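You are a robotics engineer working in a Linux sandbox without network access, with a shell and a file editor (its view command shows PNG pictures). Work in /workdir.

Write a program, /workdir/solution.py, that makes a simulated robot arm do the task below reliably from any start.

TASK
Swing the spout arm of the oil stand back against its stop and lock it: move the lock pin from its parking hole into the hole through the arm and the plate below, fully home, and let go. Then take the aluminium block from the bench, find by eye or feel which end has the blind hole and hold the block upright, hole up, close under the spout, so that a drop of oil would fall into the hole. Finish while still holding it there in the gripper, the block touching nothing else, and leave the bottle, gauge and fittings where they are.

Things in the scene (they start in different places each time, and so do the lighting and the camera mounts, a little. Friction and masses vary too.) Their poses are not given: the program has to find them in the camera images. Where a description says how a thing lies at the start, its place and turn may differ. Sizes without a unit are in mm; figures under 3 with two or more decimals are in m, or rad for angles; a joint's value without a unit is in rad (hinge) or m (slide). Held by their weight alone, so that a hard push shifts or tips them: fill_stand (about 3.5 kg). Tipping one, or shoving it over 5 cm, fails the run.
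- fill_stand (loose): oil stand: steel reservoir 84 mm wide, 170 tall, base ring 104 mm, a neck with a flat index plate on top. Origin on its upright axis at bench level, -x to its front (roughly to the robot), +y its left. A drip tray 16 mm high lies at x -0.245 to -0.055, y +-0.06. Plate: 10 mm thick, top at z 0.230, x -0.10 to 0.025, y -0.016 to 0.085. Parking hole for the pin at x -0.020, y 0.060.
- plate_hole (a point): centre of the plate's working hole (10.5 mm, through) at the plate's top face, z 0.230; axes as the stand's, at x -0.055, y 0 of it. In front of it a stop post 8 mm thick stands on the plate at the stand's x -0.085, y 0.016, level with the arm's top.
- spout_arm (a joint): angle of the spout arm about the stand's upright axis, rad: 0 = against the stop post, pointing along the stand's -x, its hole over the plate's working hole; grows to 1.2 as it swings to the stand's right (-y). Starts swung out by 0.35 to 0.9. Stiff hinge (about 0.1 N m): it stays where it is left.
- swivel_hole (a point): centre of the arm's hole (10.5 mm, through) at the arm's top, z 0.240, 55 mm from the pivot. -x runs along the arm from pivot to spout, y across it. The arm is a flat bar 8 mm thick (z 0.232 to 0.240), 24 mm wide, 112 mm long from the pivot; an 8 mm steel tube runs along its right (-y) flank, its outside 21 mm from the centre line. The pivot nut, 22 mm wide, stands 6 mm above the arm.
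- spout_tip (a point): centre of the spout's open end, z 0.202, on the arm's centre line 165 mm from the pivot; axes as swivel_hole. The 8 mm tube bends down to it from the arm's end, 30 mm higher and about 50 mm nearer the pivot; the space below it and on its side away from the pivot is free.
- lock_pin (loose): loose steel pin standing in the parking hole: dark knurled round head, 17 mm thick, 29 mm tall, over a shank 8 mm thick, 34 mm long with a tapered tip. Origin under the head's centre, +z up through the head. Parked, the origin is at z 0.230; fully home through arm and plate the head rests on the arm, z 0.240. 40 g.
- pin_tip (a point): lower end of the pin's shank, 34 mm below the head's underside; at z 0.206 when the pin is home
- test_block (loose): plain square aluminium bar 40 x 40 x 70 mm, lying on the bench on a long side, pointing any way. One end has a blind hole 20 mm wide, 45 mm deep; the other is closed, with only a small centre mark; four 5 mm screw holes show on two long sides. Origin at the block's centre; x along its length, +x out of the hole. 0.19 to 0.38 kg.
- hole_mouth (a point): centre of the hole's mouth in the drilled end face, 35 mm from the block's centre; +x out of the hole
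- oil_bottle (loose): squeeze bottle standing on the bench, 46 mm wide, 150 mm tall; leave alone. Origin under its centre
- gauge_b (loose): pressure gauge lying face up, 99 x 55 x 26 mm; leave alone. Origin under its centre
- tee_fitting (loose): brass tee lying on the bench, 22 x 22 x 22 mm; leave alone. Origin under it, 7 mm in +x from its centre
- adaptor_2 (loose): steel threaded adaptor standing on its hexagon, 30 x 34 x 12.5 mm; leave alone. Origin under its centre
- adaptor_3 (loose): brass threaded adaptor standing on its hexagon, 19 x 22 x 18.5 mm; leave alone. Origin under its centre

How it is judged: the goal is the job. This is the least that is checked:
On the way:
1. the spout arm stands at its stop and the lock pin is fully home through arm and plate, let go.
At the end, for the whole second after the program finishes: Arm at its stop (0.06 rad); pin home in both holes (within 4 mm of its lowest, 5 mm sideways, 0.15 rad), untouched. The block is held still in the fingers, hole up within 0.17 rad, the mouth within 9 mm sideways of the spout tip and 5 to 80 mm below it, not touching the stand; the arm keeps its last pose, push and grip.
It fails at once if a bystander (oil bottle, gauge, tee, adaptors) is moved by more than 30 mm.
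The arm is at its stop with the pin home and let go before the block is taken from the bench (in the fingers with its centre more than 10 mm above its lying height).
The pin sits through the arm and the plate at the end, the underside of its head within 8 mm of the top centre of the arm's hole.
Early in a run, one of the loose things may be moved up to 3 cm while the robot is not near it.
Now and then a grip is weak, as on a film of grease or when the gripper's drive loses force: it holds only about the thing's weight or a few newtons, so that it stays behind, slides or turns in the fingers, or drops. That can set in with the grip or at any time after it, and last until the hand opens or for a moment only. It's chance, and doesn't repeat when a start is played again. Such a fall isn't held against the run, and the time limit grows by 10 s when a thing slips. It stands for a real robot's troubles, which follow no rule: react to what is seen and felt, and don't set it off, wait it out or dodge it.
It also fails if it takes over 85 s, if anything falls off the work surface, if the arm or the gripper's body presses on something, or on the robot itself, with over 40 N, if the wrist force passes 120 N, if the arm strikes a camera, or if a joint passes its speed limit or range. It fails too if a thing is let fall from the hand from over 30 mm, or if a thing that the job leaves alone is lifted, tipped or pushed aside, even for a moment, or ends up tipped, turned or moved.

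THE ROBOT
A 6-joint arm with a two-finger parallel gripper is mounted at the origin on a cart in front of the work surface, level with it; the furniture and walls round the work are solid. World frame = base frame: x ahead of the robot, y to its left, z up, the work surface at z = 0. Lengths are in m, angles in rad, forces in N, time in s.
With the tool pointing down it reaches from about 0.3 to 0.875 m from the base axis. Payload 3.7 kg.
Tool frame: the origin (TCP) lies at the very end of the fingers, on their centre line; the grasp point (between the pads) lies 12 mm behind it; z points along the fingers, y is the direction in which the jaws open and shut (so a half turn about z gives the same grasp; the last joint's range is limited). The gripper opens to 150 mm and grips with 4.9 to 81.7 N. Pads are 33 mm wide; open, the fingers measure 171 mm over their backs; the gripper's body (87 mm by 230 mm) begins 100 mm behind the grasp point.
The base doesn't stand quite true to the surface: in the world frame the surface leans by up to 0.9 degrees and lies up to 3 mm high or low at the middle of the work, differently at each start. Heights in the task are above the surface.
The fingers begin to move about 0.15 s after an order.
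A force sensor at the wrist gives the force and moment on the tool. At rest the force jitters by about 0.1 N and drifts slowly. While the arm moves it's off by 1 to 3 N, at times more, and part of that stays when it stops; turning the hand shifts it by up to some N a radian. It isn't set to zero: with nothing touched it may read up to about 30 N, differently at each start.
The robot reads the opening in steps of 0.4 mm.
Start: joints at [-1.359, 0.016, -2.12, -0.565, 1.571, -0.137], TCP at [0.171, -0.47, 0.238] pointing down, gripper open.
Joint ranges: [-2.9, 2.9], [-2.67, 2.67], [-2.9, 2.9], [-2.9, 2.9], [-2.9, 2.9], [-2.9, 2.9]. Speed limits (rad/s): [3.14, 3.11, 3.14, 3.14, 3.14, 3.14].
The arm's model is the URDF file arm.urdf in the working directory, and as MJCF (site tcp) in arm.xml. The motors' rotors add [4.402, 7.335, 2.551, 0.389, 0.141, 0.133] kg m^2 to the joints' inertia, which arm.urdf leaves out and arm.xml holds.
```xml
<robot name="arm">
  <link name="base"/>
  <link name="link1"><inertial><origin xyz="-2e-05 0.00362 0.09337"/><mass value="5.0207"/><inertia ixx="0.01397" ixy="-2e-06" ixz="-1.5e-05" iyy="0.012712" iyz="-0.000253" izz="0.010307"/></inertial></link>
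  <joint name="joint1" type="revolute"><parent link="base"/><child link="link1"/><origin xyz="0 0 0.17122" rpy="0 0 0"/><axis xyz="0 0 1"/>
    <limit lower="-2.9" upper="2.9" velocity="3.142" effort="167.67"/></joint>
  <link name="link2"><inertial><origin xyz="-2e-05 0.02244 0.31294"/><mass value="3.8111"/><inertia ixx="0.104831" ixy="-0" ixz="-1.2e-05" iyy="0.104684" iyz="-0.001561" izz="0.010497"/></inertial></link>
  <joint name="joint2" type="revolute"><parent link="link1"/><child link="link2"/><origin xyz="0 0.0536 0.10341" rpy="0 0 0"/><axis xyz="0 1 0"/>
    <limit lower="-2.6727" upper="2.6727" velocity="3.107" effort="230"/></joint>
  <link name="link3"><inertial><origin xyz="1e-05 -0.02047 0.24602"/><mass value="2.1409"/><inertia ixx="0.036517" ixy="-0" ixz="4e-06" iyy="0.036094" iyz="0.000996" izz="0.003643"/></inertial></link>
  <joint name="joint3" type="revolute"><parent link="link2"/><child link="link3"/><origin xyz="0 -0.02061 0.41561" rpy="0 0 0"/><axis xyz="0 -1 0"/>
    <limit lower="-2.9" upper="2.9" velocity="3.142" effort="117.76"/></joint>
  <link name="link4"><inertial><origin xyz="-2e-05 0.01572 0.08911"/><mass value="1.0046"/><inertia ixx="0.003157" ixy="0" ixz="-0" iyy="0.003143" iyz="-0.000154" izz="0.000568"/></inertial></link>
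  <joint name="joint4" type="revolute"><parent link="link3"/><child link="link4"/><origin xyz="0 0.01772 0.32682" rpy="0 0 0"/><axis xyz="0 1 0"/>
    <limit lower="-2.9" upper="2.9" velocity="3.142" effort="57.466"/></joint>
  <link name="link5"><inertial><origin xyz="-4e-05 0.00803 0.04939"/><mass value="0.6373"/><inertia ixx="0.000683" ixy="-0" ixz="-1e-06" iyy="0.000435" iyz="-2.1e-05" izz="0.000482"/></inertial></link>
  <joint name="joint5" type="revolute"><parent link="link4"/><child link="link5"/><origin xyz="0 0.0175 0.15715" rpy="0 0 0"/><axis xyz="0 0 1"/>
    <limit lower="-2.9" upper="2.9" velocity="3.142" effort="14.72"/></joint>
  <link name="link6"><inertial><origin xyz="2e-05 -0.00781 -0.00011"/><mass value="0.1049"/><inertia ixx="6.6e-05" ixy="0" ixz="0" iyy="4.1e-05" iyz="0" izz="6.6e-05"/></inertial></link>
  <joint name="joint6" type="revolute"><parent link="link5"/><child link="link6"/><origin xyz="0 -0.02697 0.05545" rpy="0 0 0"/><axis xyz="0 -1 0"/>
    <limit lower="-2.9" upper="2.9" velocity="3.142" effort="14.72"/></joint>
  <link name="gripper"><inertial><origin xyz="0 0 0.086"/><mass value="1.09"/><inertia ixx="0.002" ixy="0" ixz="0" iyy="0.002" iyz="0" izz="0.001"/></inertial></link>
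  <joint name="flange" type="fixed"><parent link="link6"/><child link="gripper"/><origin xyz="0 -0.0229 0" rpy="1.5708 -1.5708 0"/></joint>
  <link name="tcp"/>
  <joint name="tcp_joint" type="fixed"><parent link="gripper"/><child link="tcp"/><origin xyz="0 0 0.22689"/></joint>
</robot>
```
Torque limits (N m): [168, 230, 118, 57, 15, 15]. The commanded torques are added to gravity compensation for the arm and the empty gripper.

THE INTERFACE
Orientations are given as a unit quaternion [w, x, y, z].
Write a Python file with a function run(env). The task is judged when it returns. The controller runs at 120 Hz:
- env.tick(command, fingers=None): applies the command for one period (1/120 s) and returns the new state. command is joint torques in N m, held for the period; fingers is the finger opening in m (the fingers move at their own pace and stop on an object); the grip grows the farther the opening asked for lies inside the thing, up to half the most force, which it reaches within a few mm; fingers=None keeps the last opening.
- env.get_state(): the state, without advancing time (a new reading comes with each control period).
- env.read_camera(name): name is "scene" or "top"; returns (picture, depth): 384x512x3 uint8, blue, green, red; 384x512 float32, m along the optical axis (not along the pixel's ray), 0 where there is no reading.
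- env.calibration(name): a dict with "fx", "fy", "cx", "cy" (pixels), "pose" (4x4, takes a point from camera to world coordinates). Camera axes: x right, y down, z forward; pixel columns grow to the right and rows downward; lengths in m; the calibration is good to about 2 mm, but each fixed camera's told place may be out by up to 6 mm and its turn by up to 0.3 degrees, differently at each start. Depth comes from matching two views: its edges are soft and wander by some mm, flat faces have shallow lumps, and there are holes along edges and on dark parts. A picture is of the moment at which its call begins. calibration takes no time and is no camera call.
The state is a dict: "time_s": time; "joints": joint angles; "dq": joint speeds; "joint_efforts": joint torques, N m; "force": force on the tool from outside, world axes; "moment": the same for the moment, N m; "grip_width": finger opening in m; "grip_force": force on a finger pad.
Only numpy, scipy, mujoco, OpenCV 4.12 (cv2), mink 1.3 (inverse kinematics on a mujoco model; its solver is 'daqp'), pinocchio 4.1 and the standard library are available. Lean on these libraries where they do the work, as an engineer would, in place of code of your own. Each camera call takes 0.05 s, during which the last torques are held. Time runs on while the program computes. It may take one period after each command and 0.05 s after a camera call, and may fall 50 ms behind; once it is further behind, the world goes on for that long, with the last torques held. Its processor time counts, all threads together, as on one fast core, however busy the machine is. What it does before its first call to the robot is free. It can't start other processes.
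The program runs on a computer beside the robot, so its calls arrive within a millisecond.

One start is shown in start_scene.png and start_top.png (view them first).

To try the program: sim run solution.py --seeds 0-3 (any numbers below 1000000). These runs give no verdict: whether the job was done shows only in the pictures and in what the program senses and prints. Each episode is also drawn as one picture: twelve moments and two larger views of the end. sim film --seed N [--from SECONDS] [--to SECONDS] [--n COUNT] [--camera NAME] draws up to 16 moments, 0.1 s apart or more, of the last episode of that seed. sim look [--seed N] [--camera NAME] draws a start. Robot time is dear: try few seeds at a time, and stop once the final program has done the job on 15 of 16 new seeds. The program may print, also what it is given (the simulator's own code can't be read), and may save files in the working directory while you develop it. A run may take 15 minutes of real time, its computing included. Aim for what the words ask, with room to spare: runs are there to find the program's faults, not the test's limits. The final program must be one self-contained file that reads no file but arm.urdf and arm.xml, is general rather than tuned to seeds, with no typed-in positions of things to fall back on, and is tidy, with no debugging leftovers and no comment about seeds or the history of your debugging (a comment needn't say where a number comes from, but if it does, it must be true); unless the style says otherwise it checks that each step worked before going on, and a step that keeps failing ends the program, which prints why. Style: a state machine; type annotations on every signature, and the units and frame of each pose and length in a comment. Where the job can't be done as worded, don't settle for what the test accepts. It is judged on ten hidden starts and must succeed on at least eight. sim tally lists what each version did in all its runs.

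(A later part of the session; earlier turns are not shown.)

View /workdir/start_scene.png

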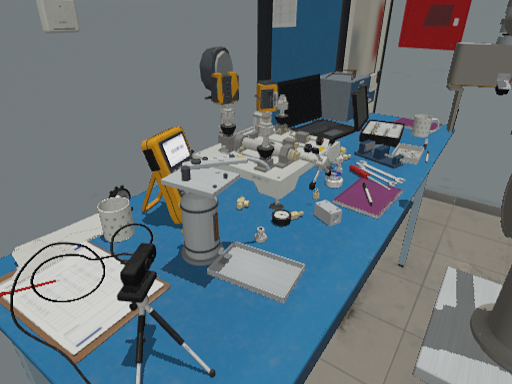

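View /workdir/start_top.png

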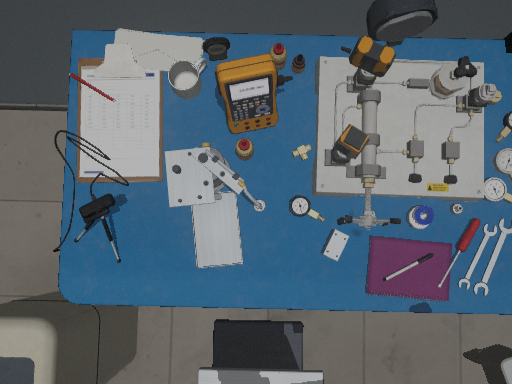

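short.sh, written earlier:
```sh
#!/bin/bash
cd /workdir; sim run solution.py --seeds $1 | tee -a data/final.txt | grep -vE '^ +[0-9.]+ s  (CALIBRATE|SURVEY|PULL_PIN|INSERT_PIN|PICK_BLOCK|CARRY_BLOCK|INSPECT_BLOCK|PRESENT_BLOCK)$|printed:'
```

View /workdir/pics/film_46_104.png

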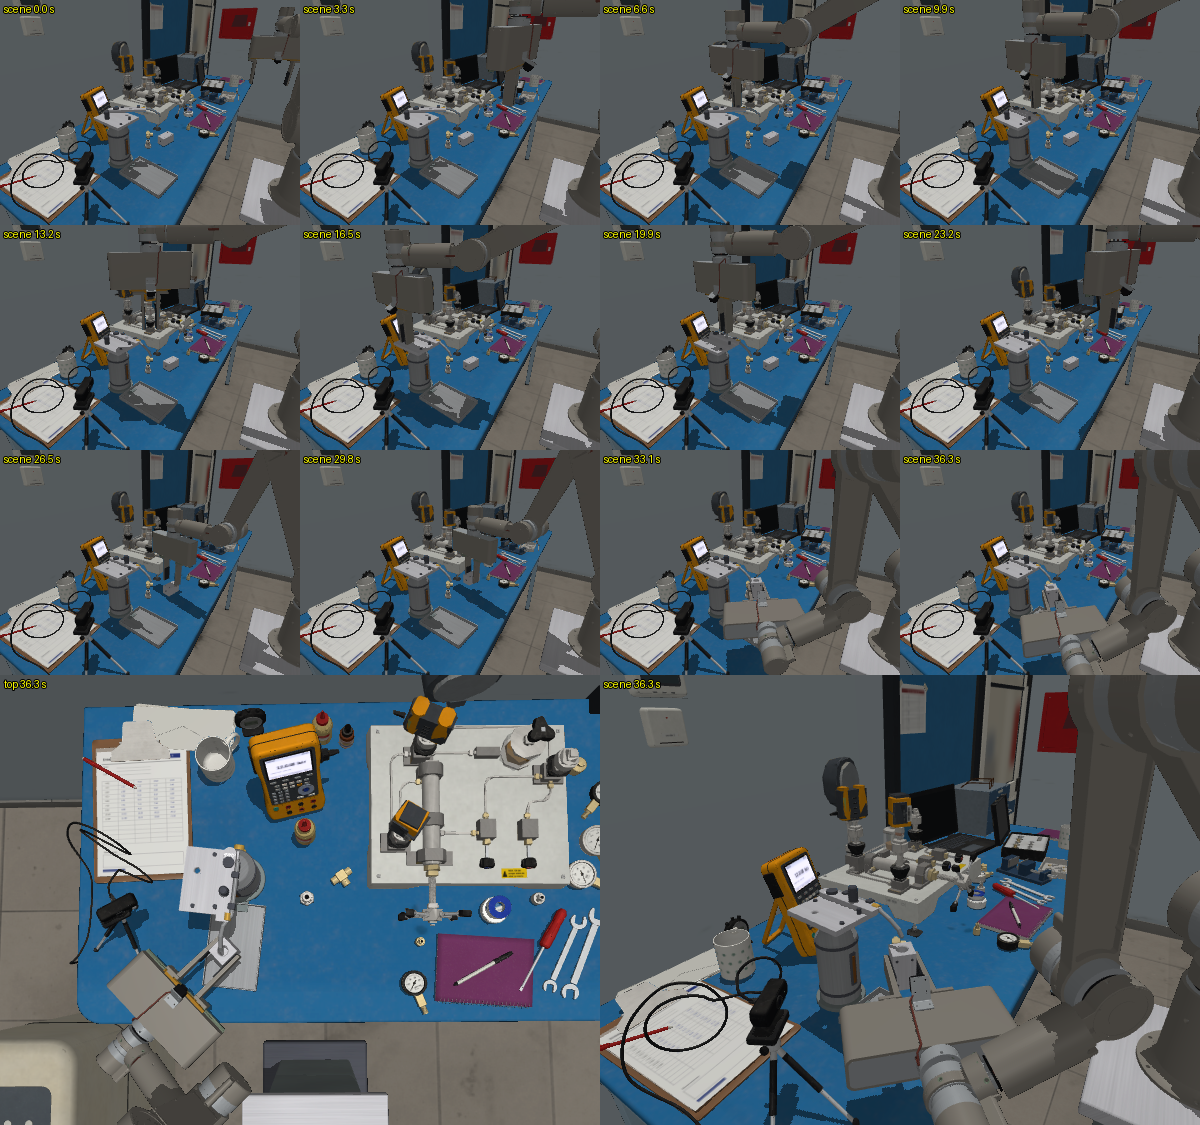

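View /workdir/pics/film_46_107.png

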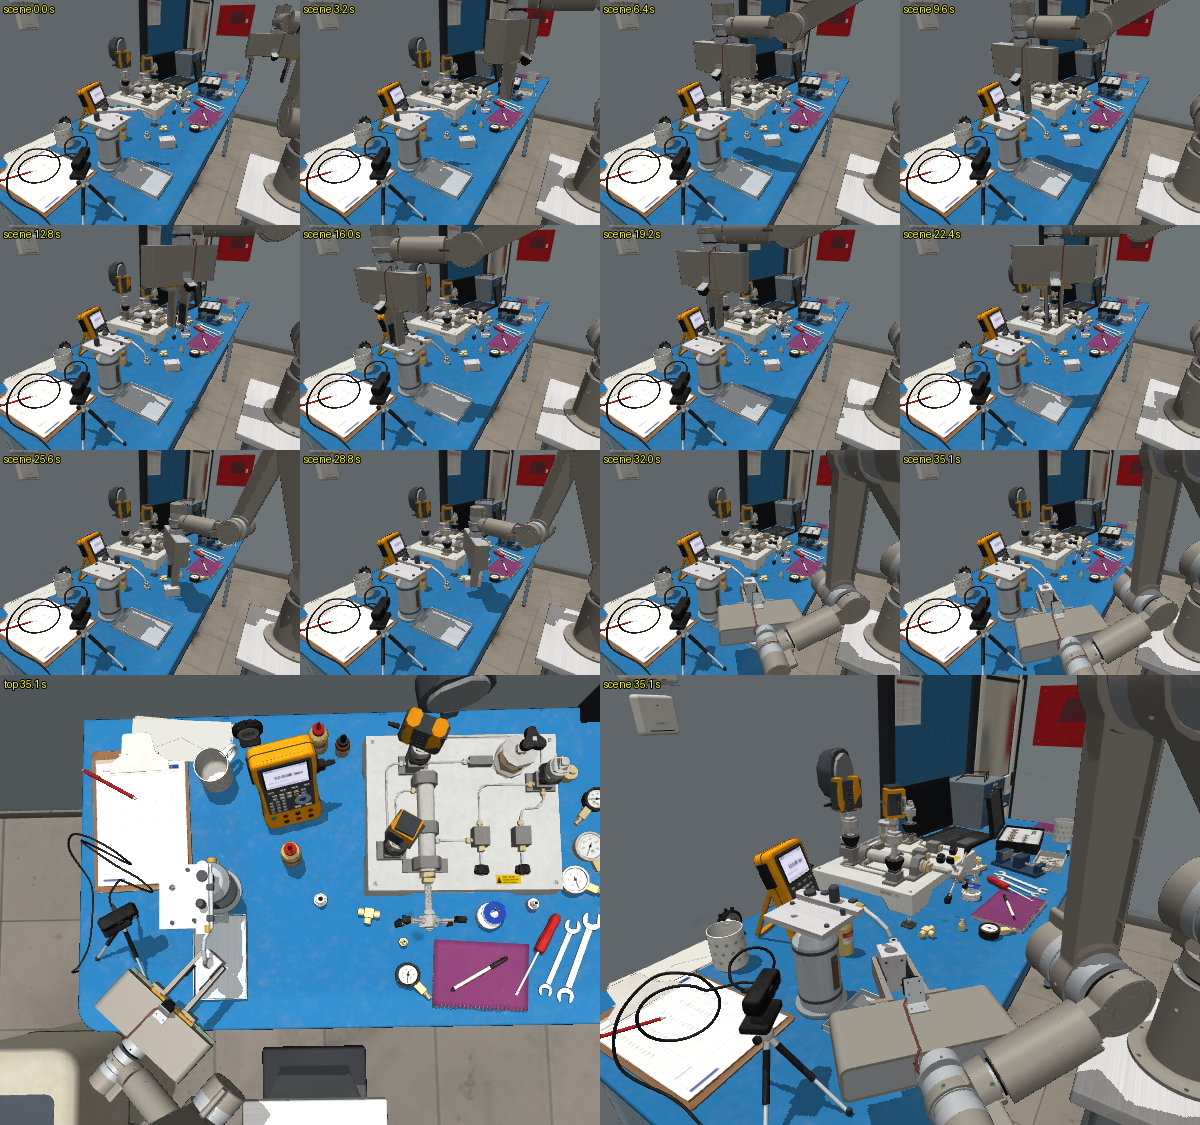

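```bash
cd /workdir && md5sum solution.py && cat > dev/ends.py <<'E'
import sys,glob,cv2,numpy as np,os
rows=[]
for s in sys.argv[1:]:
    f=max(glob.glob(f'pics/film_*_{s}.png'),key=os.path.getmtime)
    im=cv2.imread(f)
    first=cv2.resize(im[0:225,0:300],(600,450),interpolation=cv2.INTER_CUBIC)[:,100:500]
    r=np.hstack([first,im[675:1125,50:550],im[675:1125,700:1100]])
    cv2.putText(r,s,(5,30),0,1,(0,255,255),2)
    rows.append(r)
cv2.imwrite('/tmp/e.png',np.vstack(rows))
E
python dev/ends.py 105 106; dev/short.sh 108-111
```

View /tmp/e.png

```text
aa779cc6d00e37272654b5d790b3e23b  solution.py
seed 108: ran (34.88 s, 1.11 s of it while the program computed)
  peaks (forces smoothed over 0.04 s; joint_speed as a share of its limit): {'wrist_N': 4.32, 'joint_speed': 0.64}
      3.3 s  SWING_ARM
             mouth 0.2 mm aside of the spout and 21 mm below it, leaning 0.03 rad
     33.6 s  Done: arm locked, block held under the spout.
seed 109: ran (38.66 s, 1.26 s of it while the program computed)
  peaks (forces smoothed over 0.04 s; joint_speed as a share of its limit): {'wrist_N': 4.13, 'joint_speed': 0.65}
      3.3 s  SWING_ARM
             mouth 0.7 mm aside of the spout and 22 mm below it, leaning 0.00 rad
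     37.4 s  Done: arm locked, block held under the spout.
seed 110: ran (43.25 s, 1.13 s of it while the program computed)
  peaks (forces smoothed over 0.04 s; joint_speed as a share of its limit): {'wrist_N': 9.43, 'joint_speed': 0.64}
      3.4 s  SWING_ARM
             the grip went weak: gripping again
             the grip went weak: gripping again
             mouth 0.1 mm aside of the spout and 22 mm below it, leaning 0.01 rad
     42.0 s  Done: arm locked, block held under the spout.
seed 111: ran (33.24 s, 1.16 s of it while the program computed)
  peaks (forces smoothed over 0.04 s; joint_speed as a share of its limit): {'wrist_N': 4.15, 'joint_speed': 0.61}
      3.3 s  SWING_ARM
             mouth 0.1 mm aside of the spout and 22 mm below it, leaning 0.03 rad
     31.9 s  Done: arm locked, block held under the spout.
seed 108 drawn, picture: /workdir/pics/film_50_108.png
seed 109 drawn, picture: /workdir/pics/film_50_109.png
seed 110 drawn, picture: /workdir/pics/film_50_110.png
seed 111 drawn, picture: /workdir/pics/film_50_111.png
4 run
```

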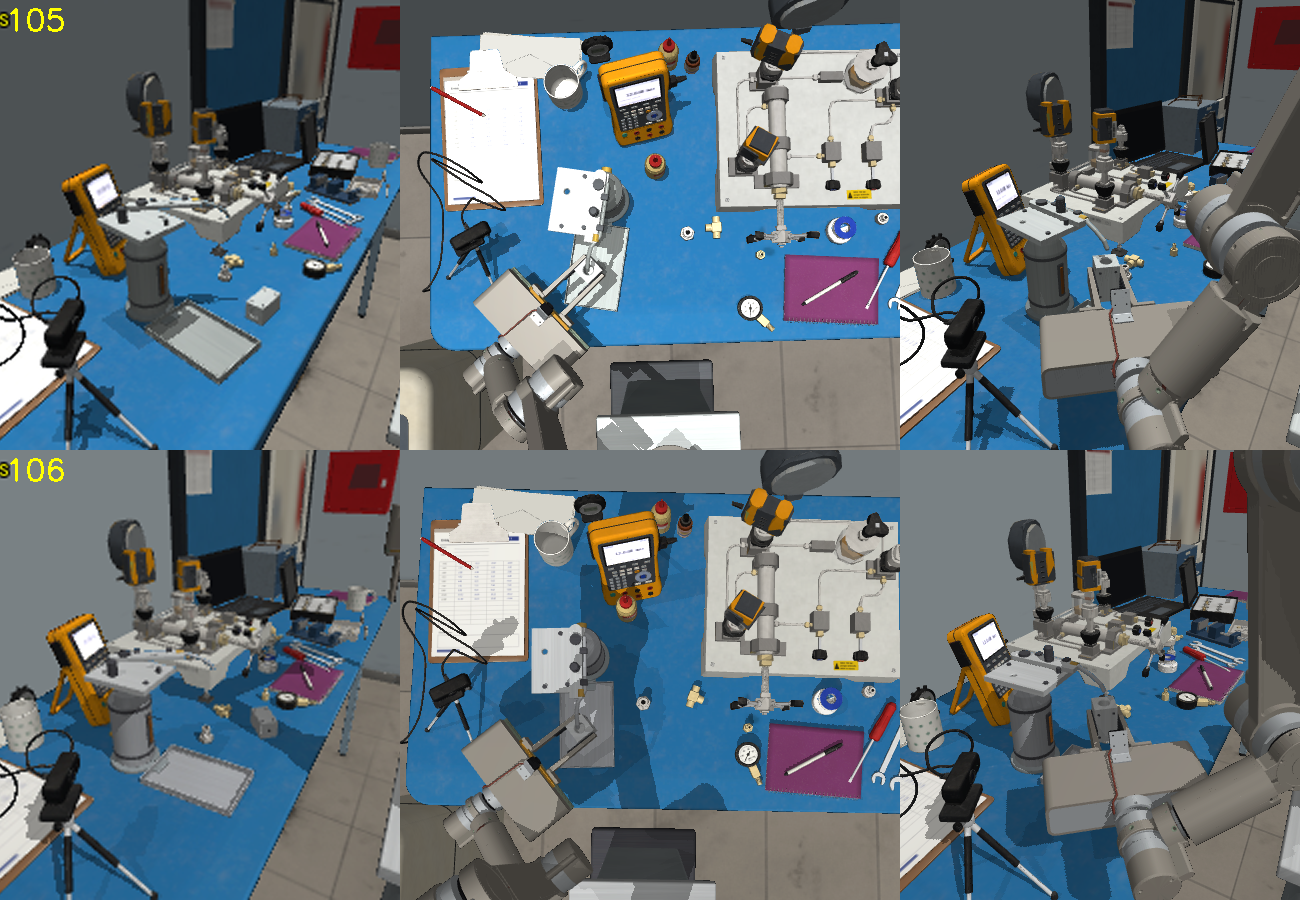

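```bash
cd /workdir && python dev/ends.py 108 109 111; grep -A22 'seed 110: ran' data/final.txt
```

View /tmp/e.png

View /workdir/pics/film_50_110.png

```text
seed 110: ran (43.25 s, 1.13 s of it while the program computed)
  peaks (forces smoothed over 0.04 s; joint_speed as a share of its limit): {'wrist_N': 9.43, 'joint_speed': 0.64}
  printed:
      0.0 s  CALIBRATE
      2.7 s  SURVEY
      3.4 s  SWING_ARM
      9.7 s  SURVEY
     11.7 s  PULL_PIN
             the grip went weak: gripping again
             the grip went weak: gripping again
     22.9 s  INSERT_PIN
     27.2 s  SURVEY
     29.3 s  PICK_BLOCK
     34.4 s  CARRY_BLOCK
     40.6 s  INSPECT_BLOCK
     40.9 s  PRESENT_BLOCK
             mouth 0.1 mm aside of the spout and 22 mm below it, leaning 0.01 rad
     42.0 s  Done: arm locked, block held under the spout.
seed 111: ran (33.24 s, 1.16 s of it while the program computed)
  peaks (forces smoothed over 0.04 s; joint_speed as a share of its limit): {'wrist_N': 4.15, 'joint_speed': 0.61}
  printed:
      0.0 s  CALIBRATE
      2.6 s  SURVEY
```

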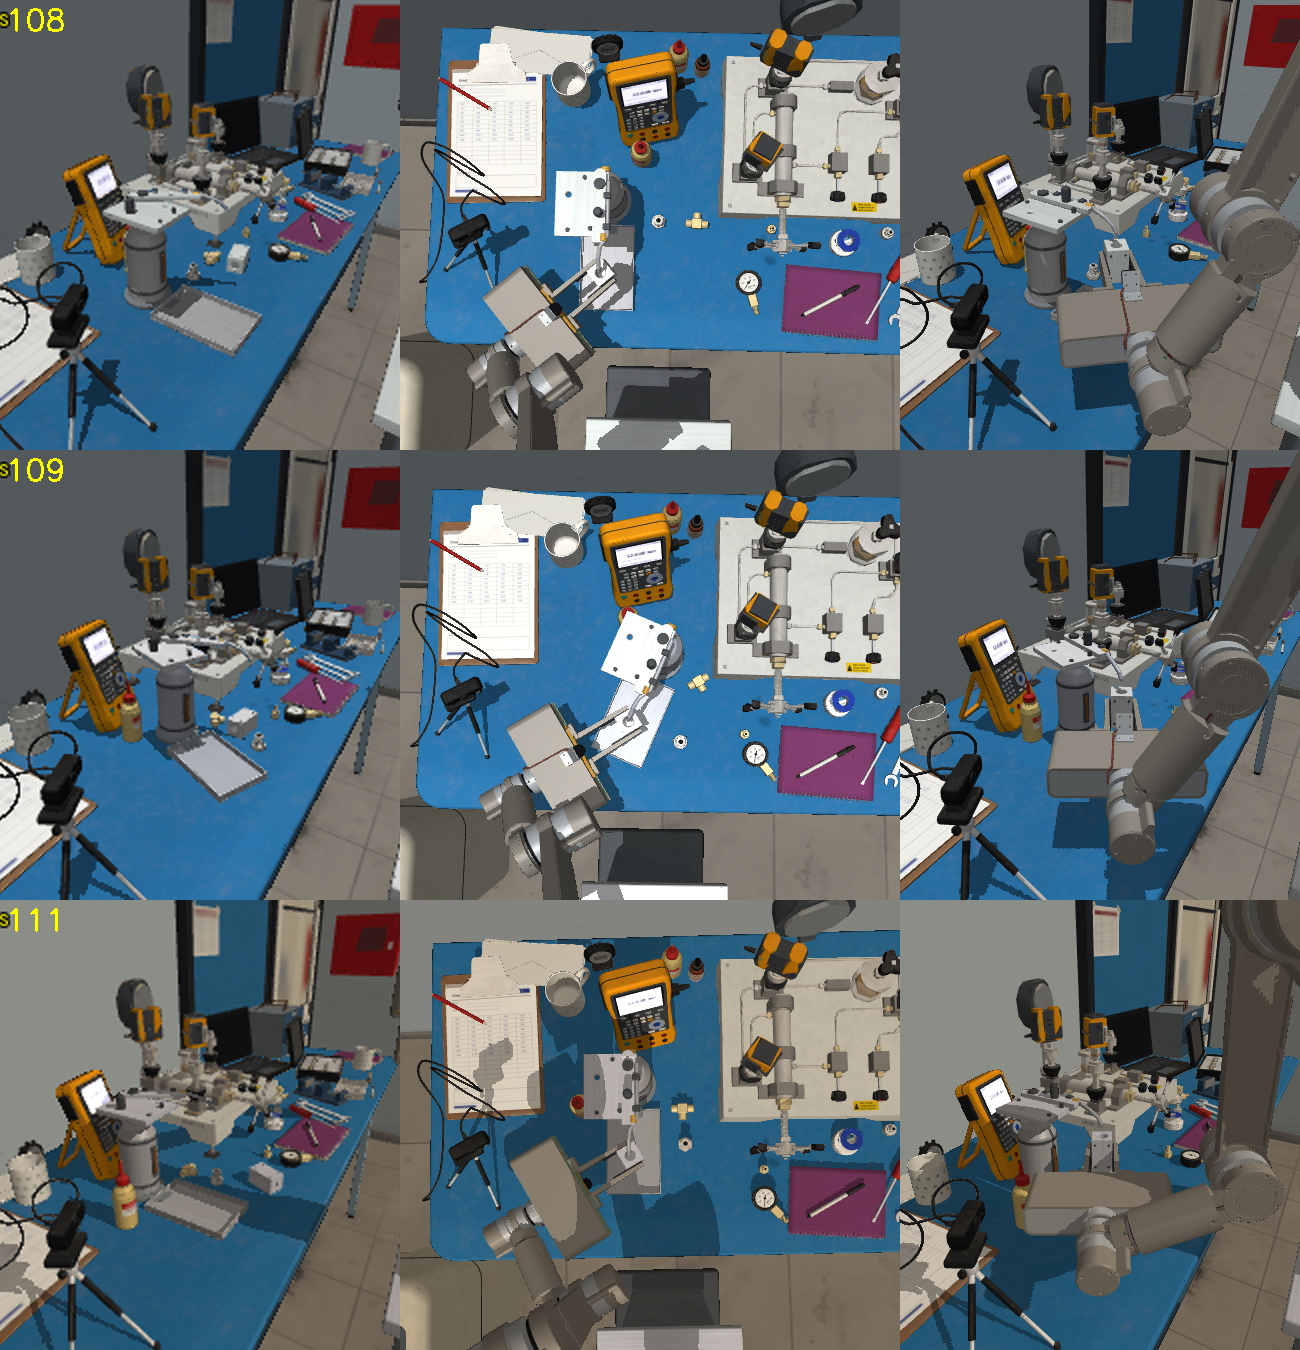

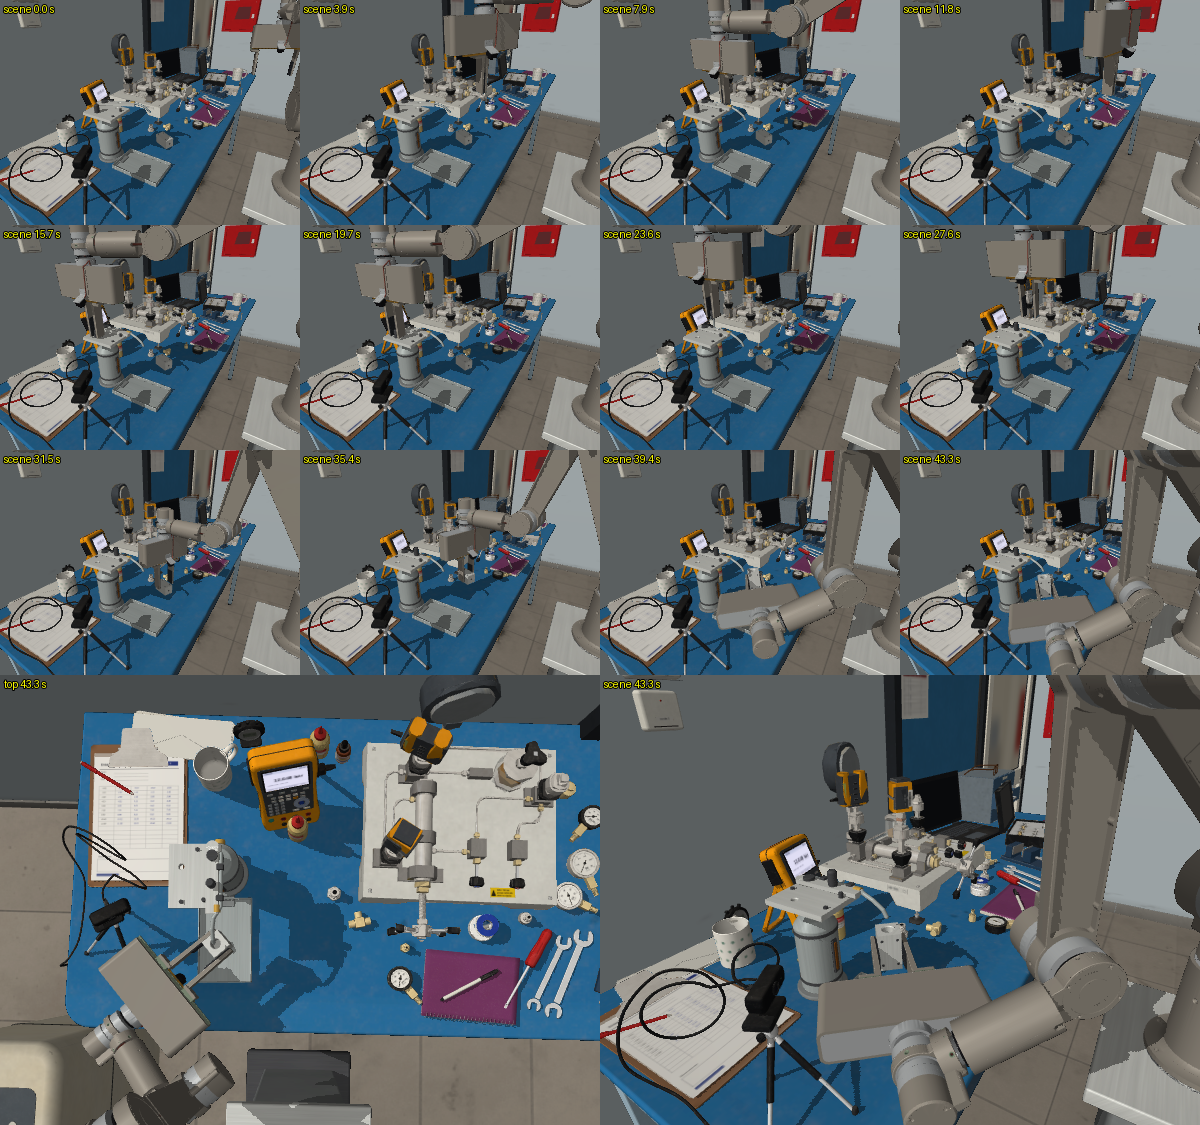

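```bash
cd /workdir && md5sum solution.py && grep -c ': ran' data/final.txt; dev/short.sh 112-115; python dev/ends.py 112 113 114 115
```

View /tmp/e.png

```text
aa779cc6d00e37272654b5d790b3e23b  solution.py
8
seed 112: ran (35.87 s, 1.1 s of it while the program computed)
  peaks (forces smoothed over 0.04 s; joint_speed as a share of its limit): {'wrist_N': 4.23, 'joint_speed': 0.65}
      3.3 s  SWING_ARM
             mouth 0.3 mm aside of the spout and 21 mm below it, leaning 0.01 rad
     34.6 s  Done: arm locked, block held under the spout.
seed 113: ran (46.16 s, 1.7 s of it while the program computed)
  peaks (forces smoothed over 0.04 s; joint_speed as a share of its limit): {'wrist_N': 5.24, 'joint_speed': 0.65}
      3.3 s  SWING_ARM
             the grip went weak: gripping again
             the closed end is up
             mouth 0.4 mm aside of the spout and 22 mm below it, leaning 0.00 rad
     44.9 s  Done: arm locked, block held under the spout.
seed 114: ran (38.28 s, 1.41 s of it while the program computed)
  peaks (forces smoothed over 0.04 s; joint_speed as a share of its limit): {'wrist_N': 4.21, 'joint_speed': 0.65}
      3.3 s  SWING_ARM
             mouth 0.7 mm aside of the spout and 21 mm below it, leaning 0.00 rad
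     37.0 s  Done: arm locked, block held under the spout.
seed 115: ran (35.93 s, 1.34 s of it while the program computed)
  peaks (forces smoothed over 0.04 s; joint_speed as a share of its limit): {'wrist_N': 4.75, 'joint_speed': 0.63}
      3.3 s  SWING_ARM
             mouth 0.7 mm aside of the spout and 20 mm below it, leaning 0.00 rad
     34.6 s  Done: arm locked, block held under the spout.
seed 112 drawn, picture: /workdir/pics/film_54_112.png
seed 113 drawn, picture: /workdir/pics/film_54_113.png
seed 114 drawn, picture: /workdir/pics/film_54_114.png
seed 115 drawn, picture: /workdir/pics/film_54_115.png
4 run
```

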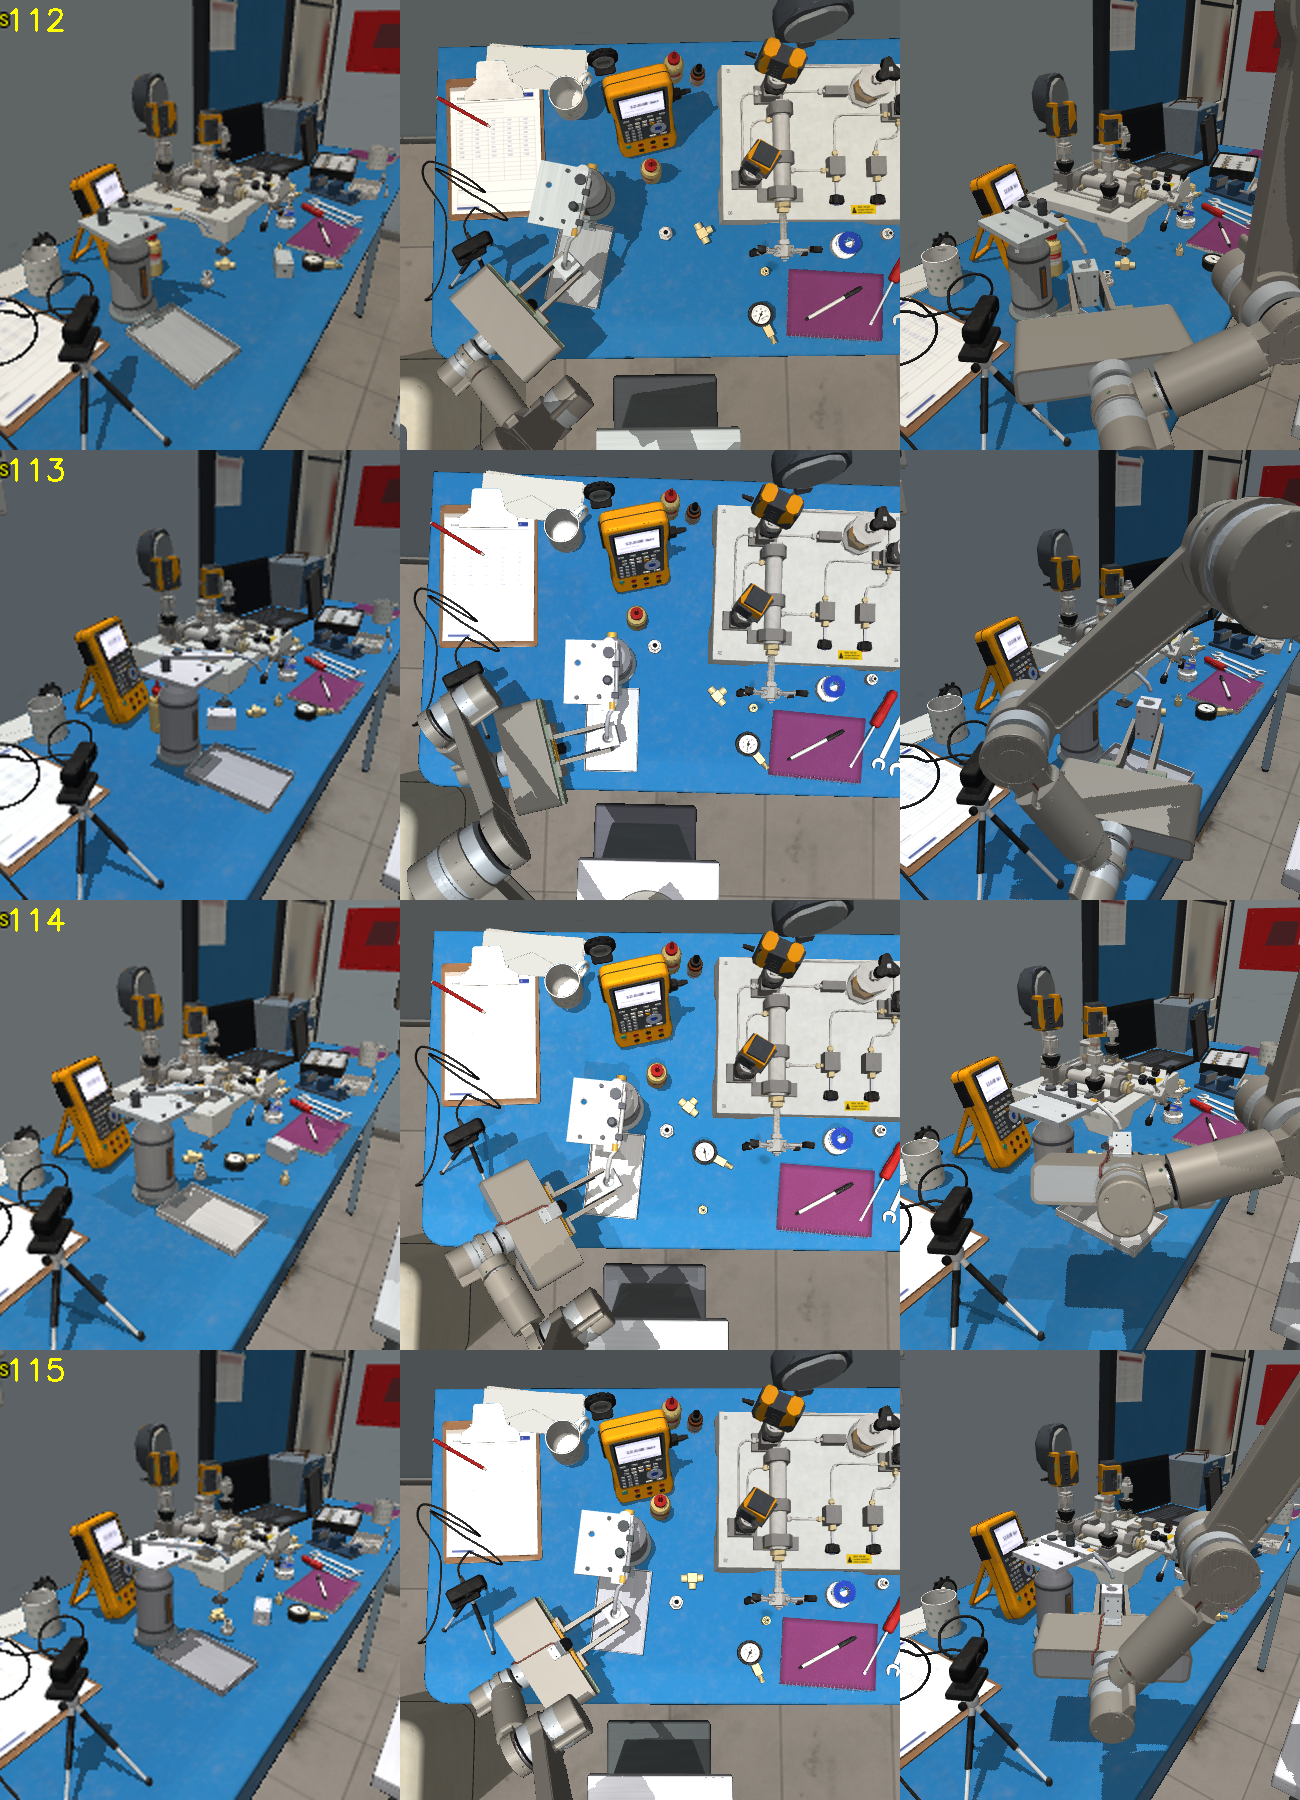

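```bash
cd /workdir && python - <<'E'
import cv2,numpy as np
out=[]
for s,(tx,ty),(sx,sy) in ((113,(258,290),(945,255)),(114,(258,285),(920,235)),(115,(262,265),(910,240))):
    im=cv2.imread(f'pics/film_54_{s}.png')[675:]
    c=lambda x,y:cv2.resize(im[y-45:y+35,x-45:x+45],None,fx=5,fy=5,interpolation=cv2.INTER_CUBIC)
    out.append(np.vstack([c(tx,ty),c(sx,sy)]))
cv2.imwrite('/tmp/z.png',np.hstack(out))
E
grep -A20 'seed 113: ran' data/final.txt; sim film --seed 113 --from 38 --to 45.5 --n 12 --camera scene
```

View /tmp/z.png

```text
seed 113: ran (46.16 s, 1.7 s of it while the program computed)
  peaks (forces smoothed over 0.04 s; joint_speed as a share of its limit): {'wrist_N': 5.24, 'joint_speed': 0.65}
  printed:
      0.0 s  CALIBRATE
      2.6 s  SURVEY
      3.3 s  SWING_ARM
      9.7 s  SURVEY
     11.6 s  PULL_PIN
     16.8 s  INSERT_PIN
     21.0 s  SURVEY
     23.0 s  PICK_BLOCK
             the grip went weak: gripping again
     30.6 s  CARRY_BLOCK
     40.9 s  INSPECT_BLOCK
             the closed end is up
     41.2 s  CARRY_BLOCK
     43.5 s  INSPECT_BLOCK
     43.8 s  PRESENT_BLOCK
             mouth 0.4 mm aside of the spout and 22 mm below it, leaning 0.00 rad
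     44.9 s  Done: arm locked, block held under the spout.
seed 114: ran (38.28 s, 1.41 s of it while the program computed)
picture: /workdir/pics/part_1_113.png
```

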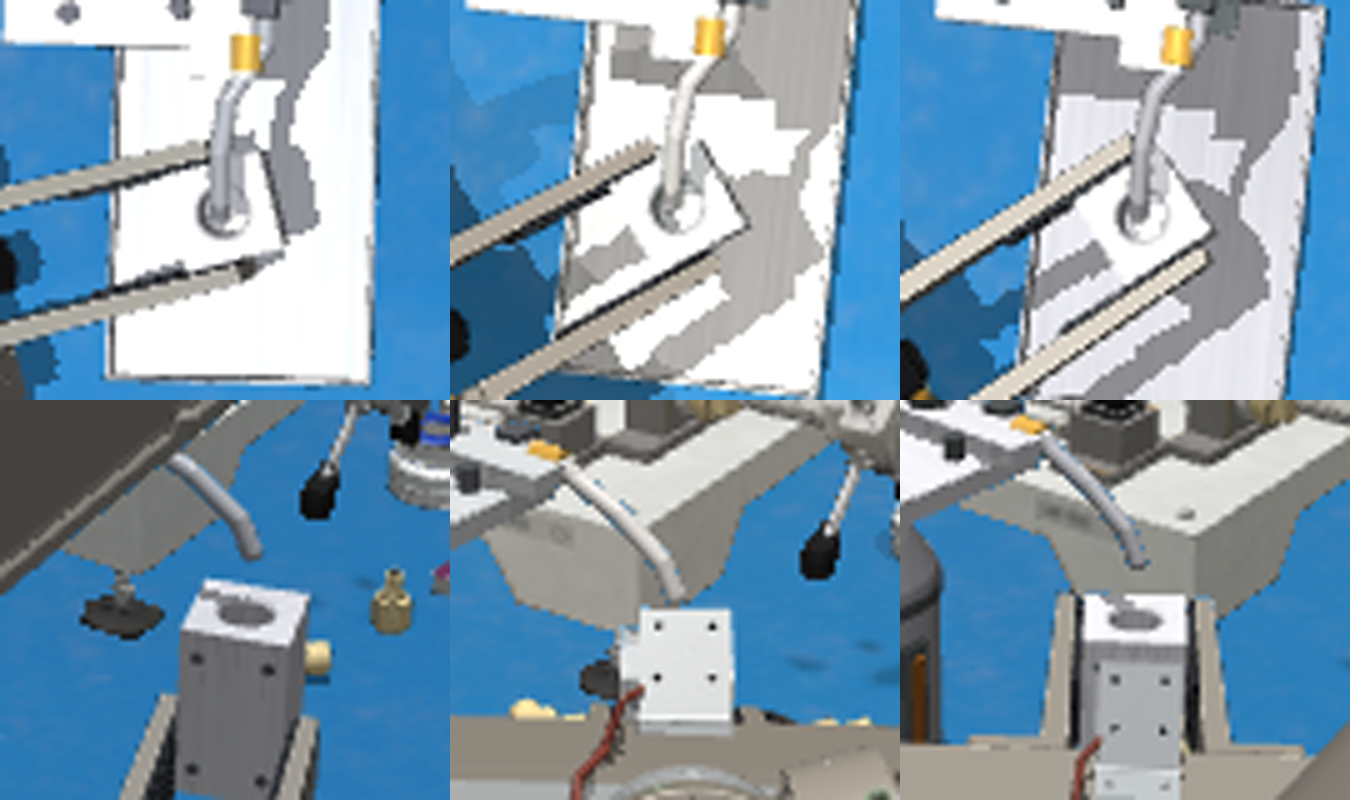

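View /workdir/pics/part_1_113.png

```bash
cd /workdir && sim film --seed 113 --from 23 --to 45.5 --n 16 --camera top
```

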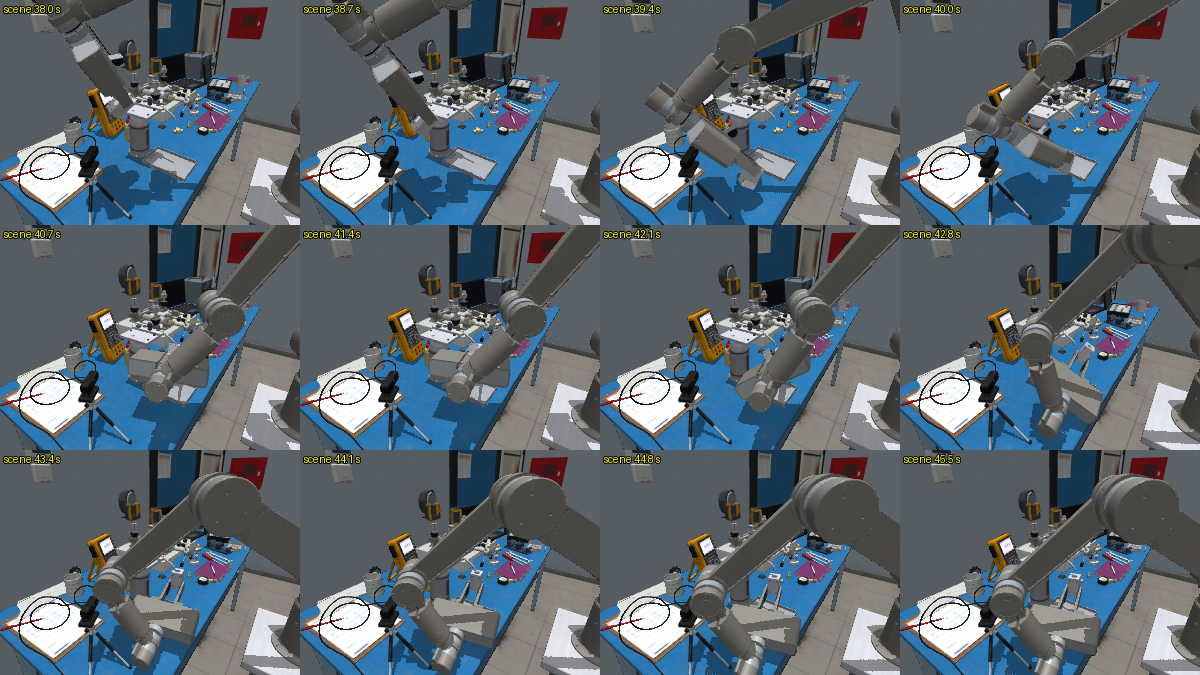

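```text
picture: /workdir/pics/part_2_113.png
```

View /workdir/pics/part_2_113.png

```bash
cd /workdir && dev/short.sh 116-119; python dev/ends.py 116 117 118 119
```

View /tmp/e.png

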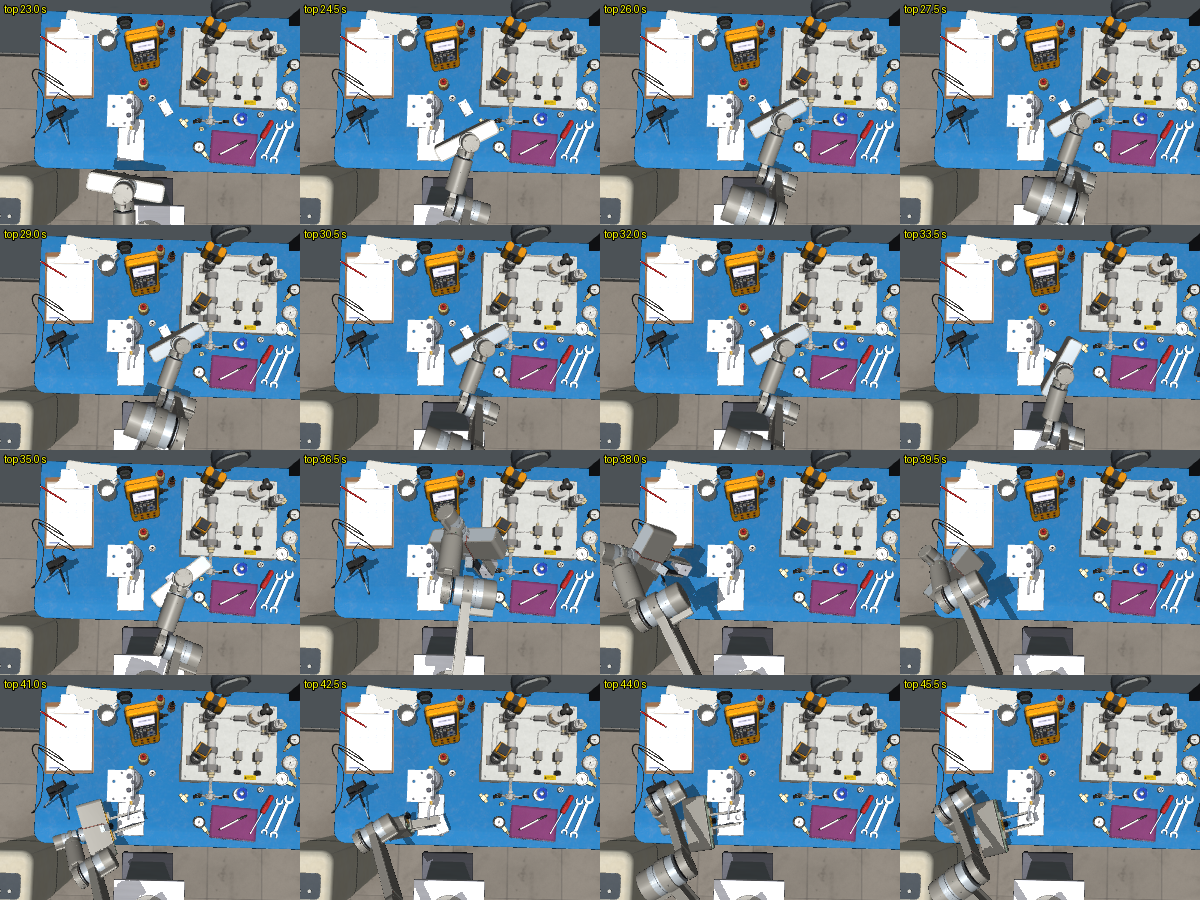

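```text
seed 116: ran (37.79 s, 1.12 s of it while the program computed)
  peaks (forces smoothed over 0.04 s; joint_speed as a share of its limit): {'wrist_N': 4.54, 'joint_speed': 0.62}
      3.3 s  SWING_ARM
             the grip went weak: gripping again
             mouth 0.1 mm aside of the spout and 22 mm below it, leaning 0.00 rad
     36.5 s  Done: arm locked, block held under the spout.
seed 117: ran (38.16 s, 3.84 s of it while the program computed)
  peaks (forces smoothed over 0.04 s; joint_speed as a share of its limit): {'wrist_N': 4.57, 'joint_speed': 0.64}
      3.3 s  SWING_ARM
             failed: there is no room to grasp the block
             failed: there is no room to grasp the block
             failed: there is no room to grasp the block
             failed: there is no room to grasp the block
    Giving up: PICK_BLOCK keeps failing: there is no room to grasp the block.
seed 118: ran (35.23 s, 1.12 s of it while the program computed)
  peaks (forces smoothed over 0.04 s; joint_speed as a share of its limit): {'wrist_N': 4.5, 'joint_speed': 0.66}
      3.3 s  SWING_ARM
             mouth 0.1 mm aside of the spout and 22 mm below it, leaning 0.01 rad
     33.9 s  Done: arm locked, block held under the spout.
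seed 119: ran (35.31 s, 1.12 s of it while the program computed)
  peaks (forces smoothed over 0.04 s; joint_speed as a share of its limit): {'wrist_N': 4.25, 'joint_speed': 0.65}
      3.3 s  SWING_ARM
             mouth 0.6 mm aside of the spout and 21 mm below it, leaning 0.02 rad
     34.0 s  Done: arm locked, block held under the spout.
seed 116 drawn, picture: /workdir/pics/film_58_116.png
seed 117 drawn, picture: /workdir/pics/film_58_117.png
seed 118 drawn, picture: /workdir/pics/film_58_118.png
seed 119 drawn, picture: /workdir/pics/film_58_119.png
4 run
```

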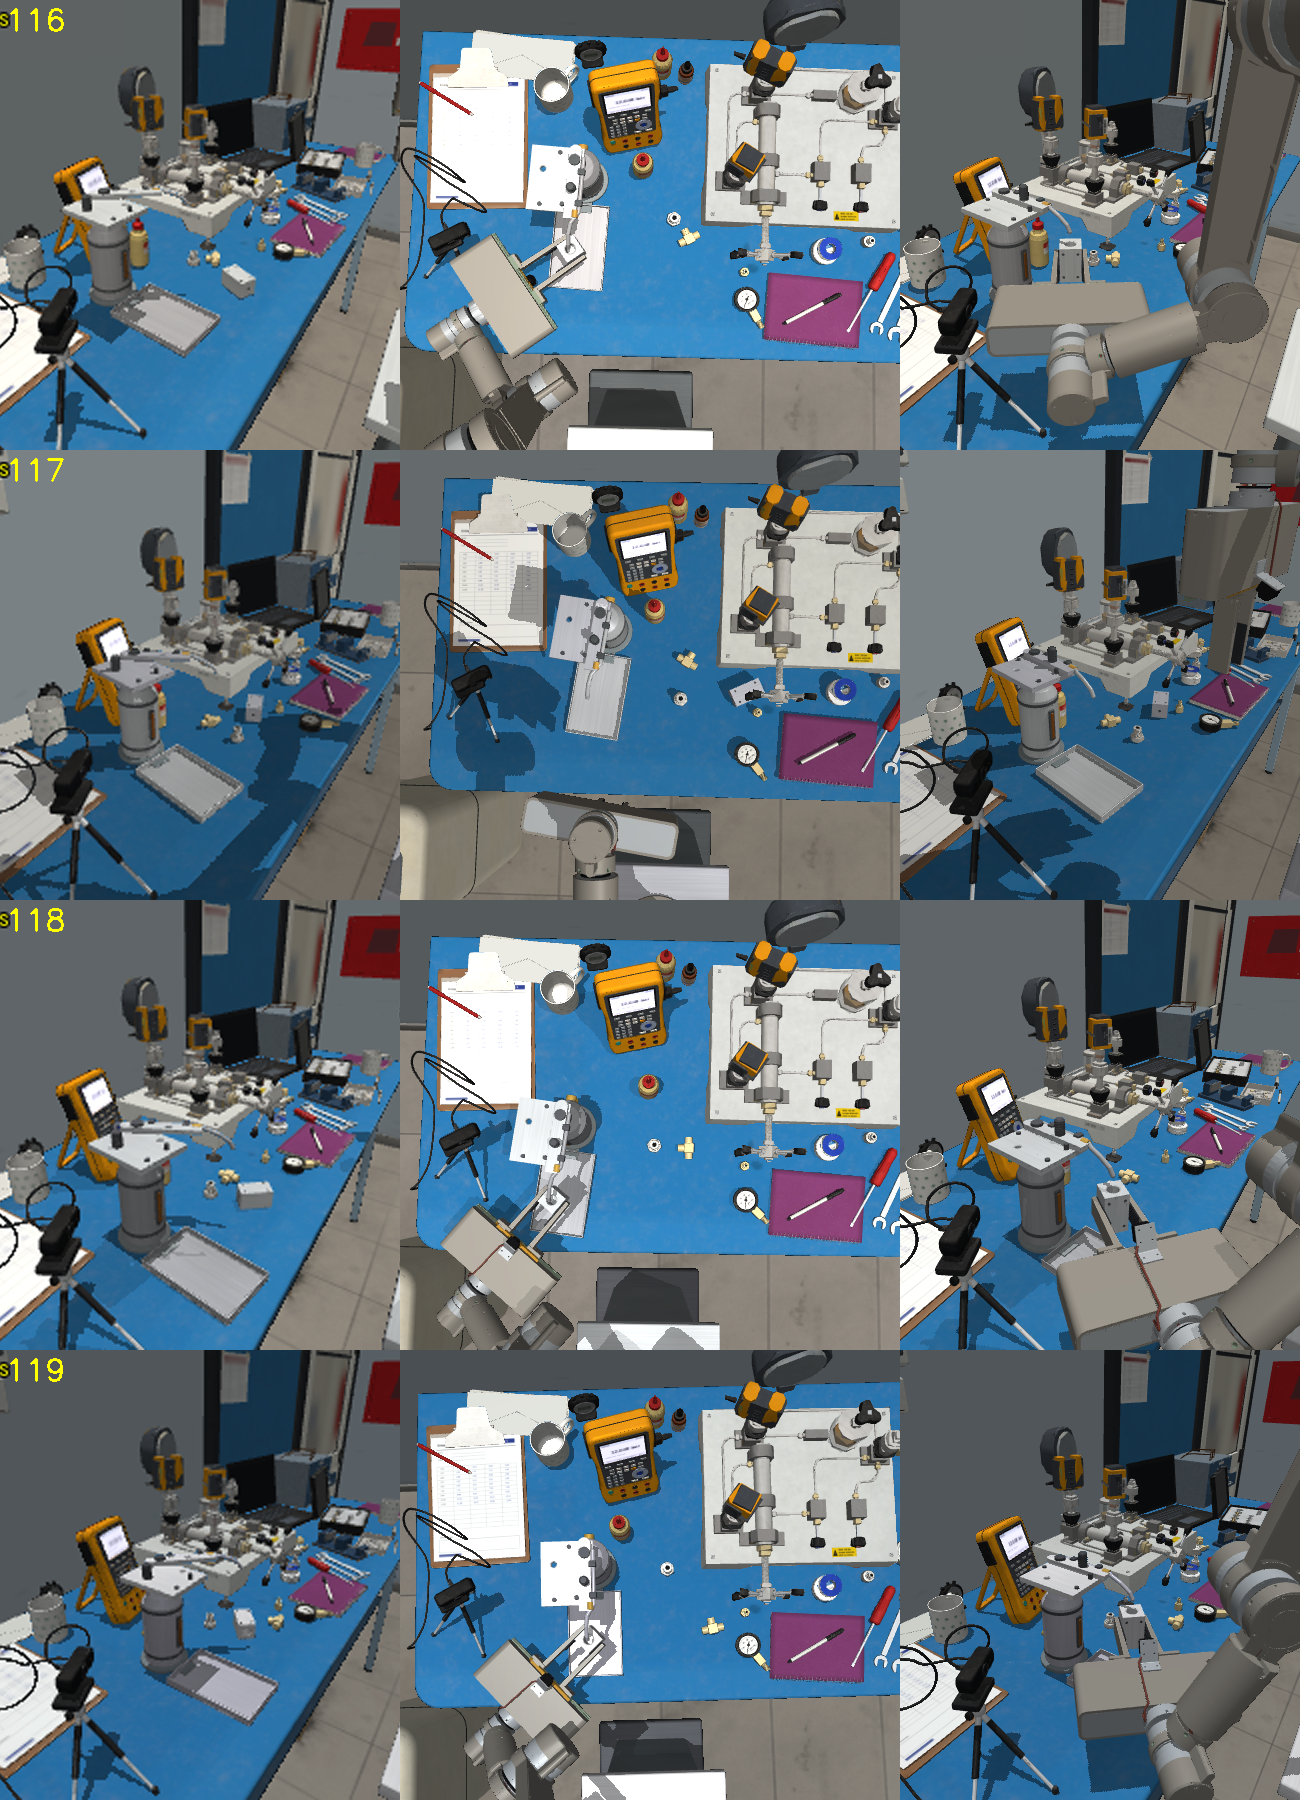

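```bash
cd /workdir && md5sum solution.py && python -m pyflakes solution.py; grep -n -E 'open\(|np\.(load|save)|imread|imwrite|from_file' solution.py; grep -A14 'seed 116: ran' data/final.txt; sim tally | tail -25
```

```text
aa779cc6d00e37272654b5d790b3e23b  solution.py
551:        spec = mujoco.MjSpec.from_file("arm.xml")
seed 116: ran (37.79 s, 1.12 s of it while the program computed)
  peaks (forces smoothed over 0.04 s; joint_speed as a share of its limit): {'wrist_N': 4.54, 'joint_speed': 0.62}
  printed:
      0.0 s  CALIBRATE
      2.6 s  SURVEY
      3.3 s  SWING_ARM
     10.2 s  SURVEY
     12.3 s  PULL_PIN
             the grip went weak: gripping again
     19.4 s  INSERT_PIN
     23.6 s  SURVEY
     25.8 s  PICK_BLOCK
     31.0 s  CARRY_BLOCK
     35.1 s  INSPECT_BLOCK
     35.4 s  PRESENT_BLOCK
versions 1-2: 9 runs
version 3, dev/exp2.py: 1 runs, on seeds 0; peak wrist force 2 N, highest fall 0 mm, largest shift of a thing to be left alone 0 mm
version 4, dev/logged.py: 4 runs, on seeds 2-4,14; peak wrist force 4 N, highest fall 0 mm, largest shift of a thing to be left alone 0 mm
version 5, dev/logged.py: 4 runs, on seeds 1,3,14,20; peak wrist force 7 N, highest fall 1 mm, largest shift of a thing to be left alone 0 mm
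version 6, dev/logged.py: 8 runs, on seeds 8-15; peak wrist force 8 N, highest fall 0 mm, largest shift of a thing to be left alone 0 mm
version 7, dev/logged.py: 1 runs, on seeds 11; peak wrist force 5 N, highest fall 36 mm, largest shift of a thing to be left alone 1 mm
version 8, dev/logged.py: 1 runs, on seeds 9; peak wrist force 4 N, highest fall 73 mm, largest shift of a thing to be left alone 0 mm
version 9, dev/logged.py: 1 runs, on seeds 8; peak wrist force 4 N, highest fall 190 mm, largest shift of a thing to be left alone 0 mm
version 10, dev/logged.py: 4 runs, on seeds 8,16-18; peak wrist force 6 N, highest fall 205 mm, largest shift of a thing to be left alone 2 mm
version 11, solution.py: 4 runs, on seeds 100-103; peak wrist force 4 N, highest fall 0 mm, largest shift of a thing to be left alone 0 mm
version 12, dev/logged.py: 2 runs, on seeds 14,101; peak wrist force 4 N, highest fall 0 mm, largest shift of a thing to be left alone 0 mm
version 13, dev/logged.py: 3 runs, on seeds 12,14,101; peak wrist force 4 N, highest fall 0 mm, largest shift of a thing to be left alone 0 mm
version 14, solution.py as it stands: 16 runs, on seeds 104-119; peak wrist force 9 N, highest fall 0 mm, largest shift of a thing to be left alone 0 mm
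```

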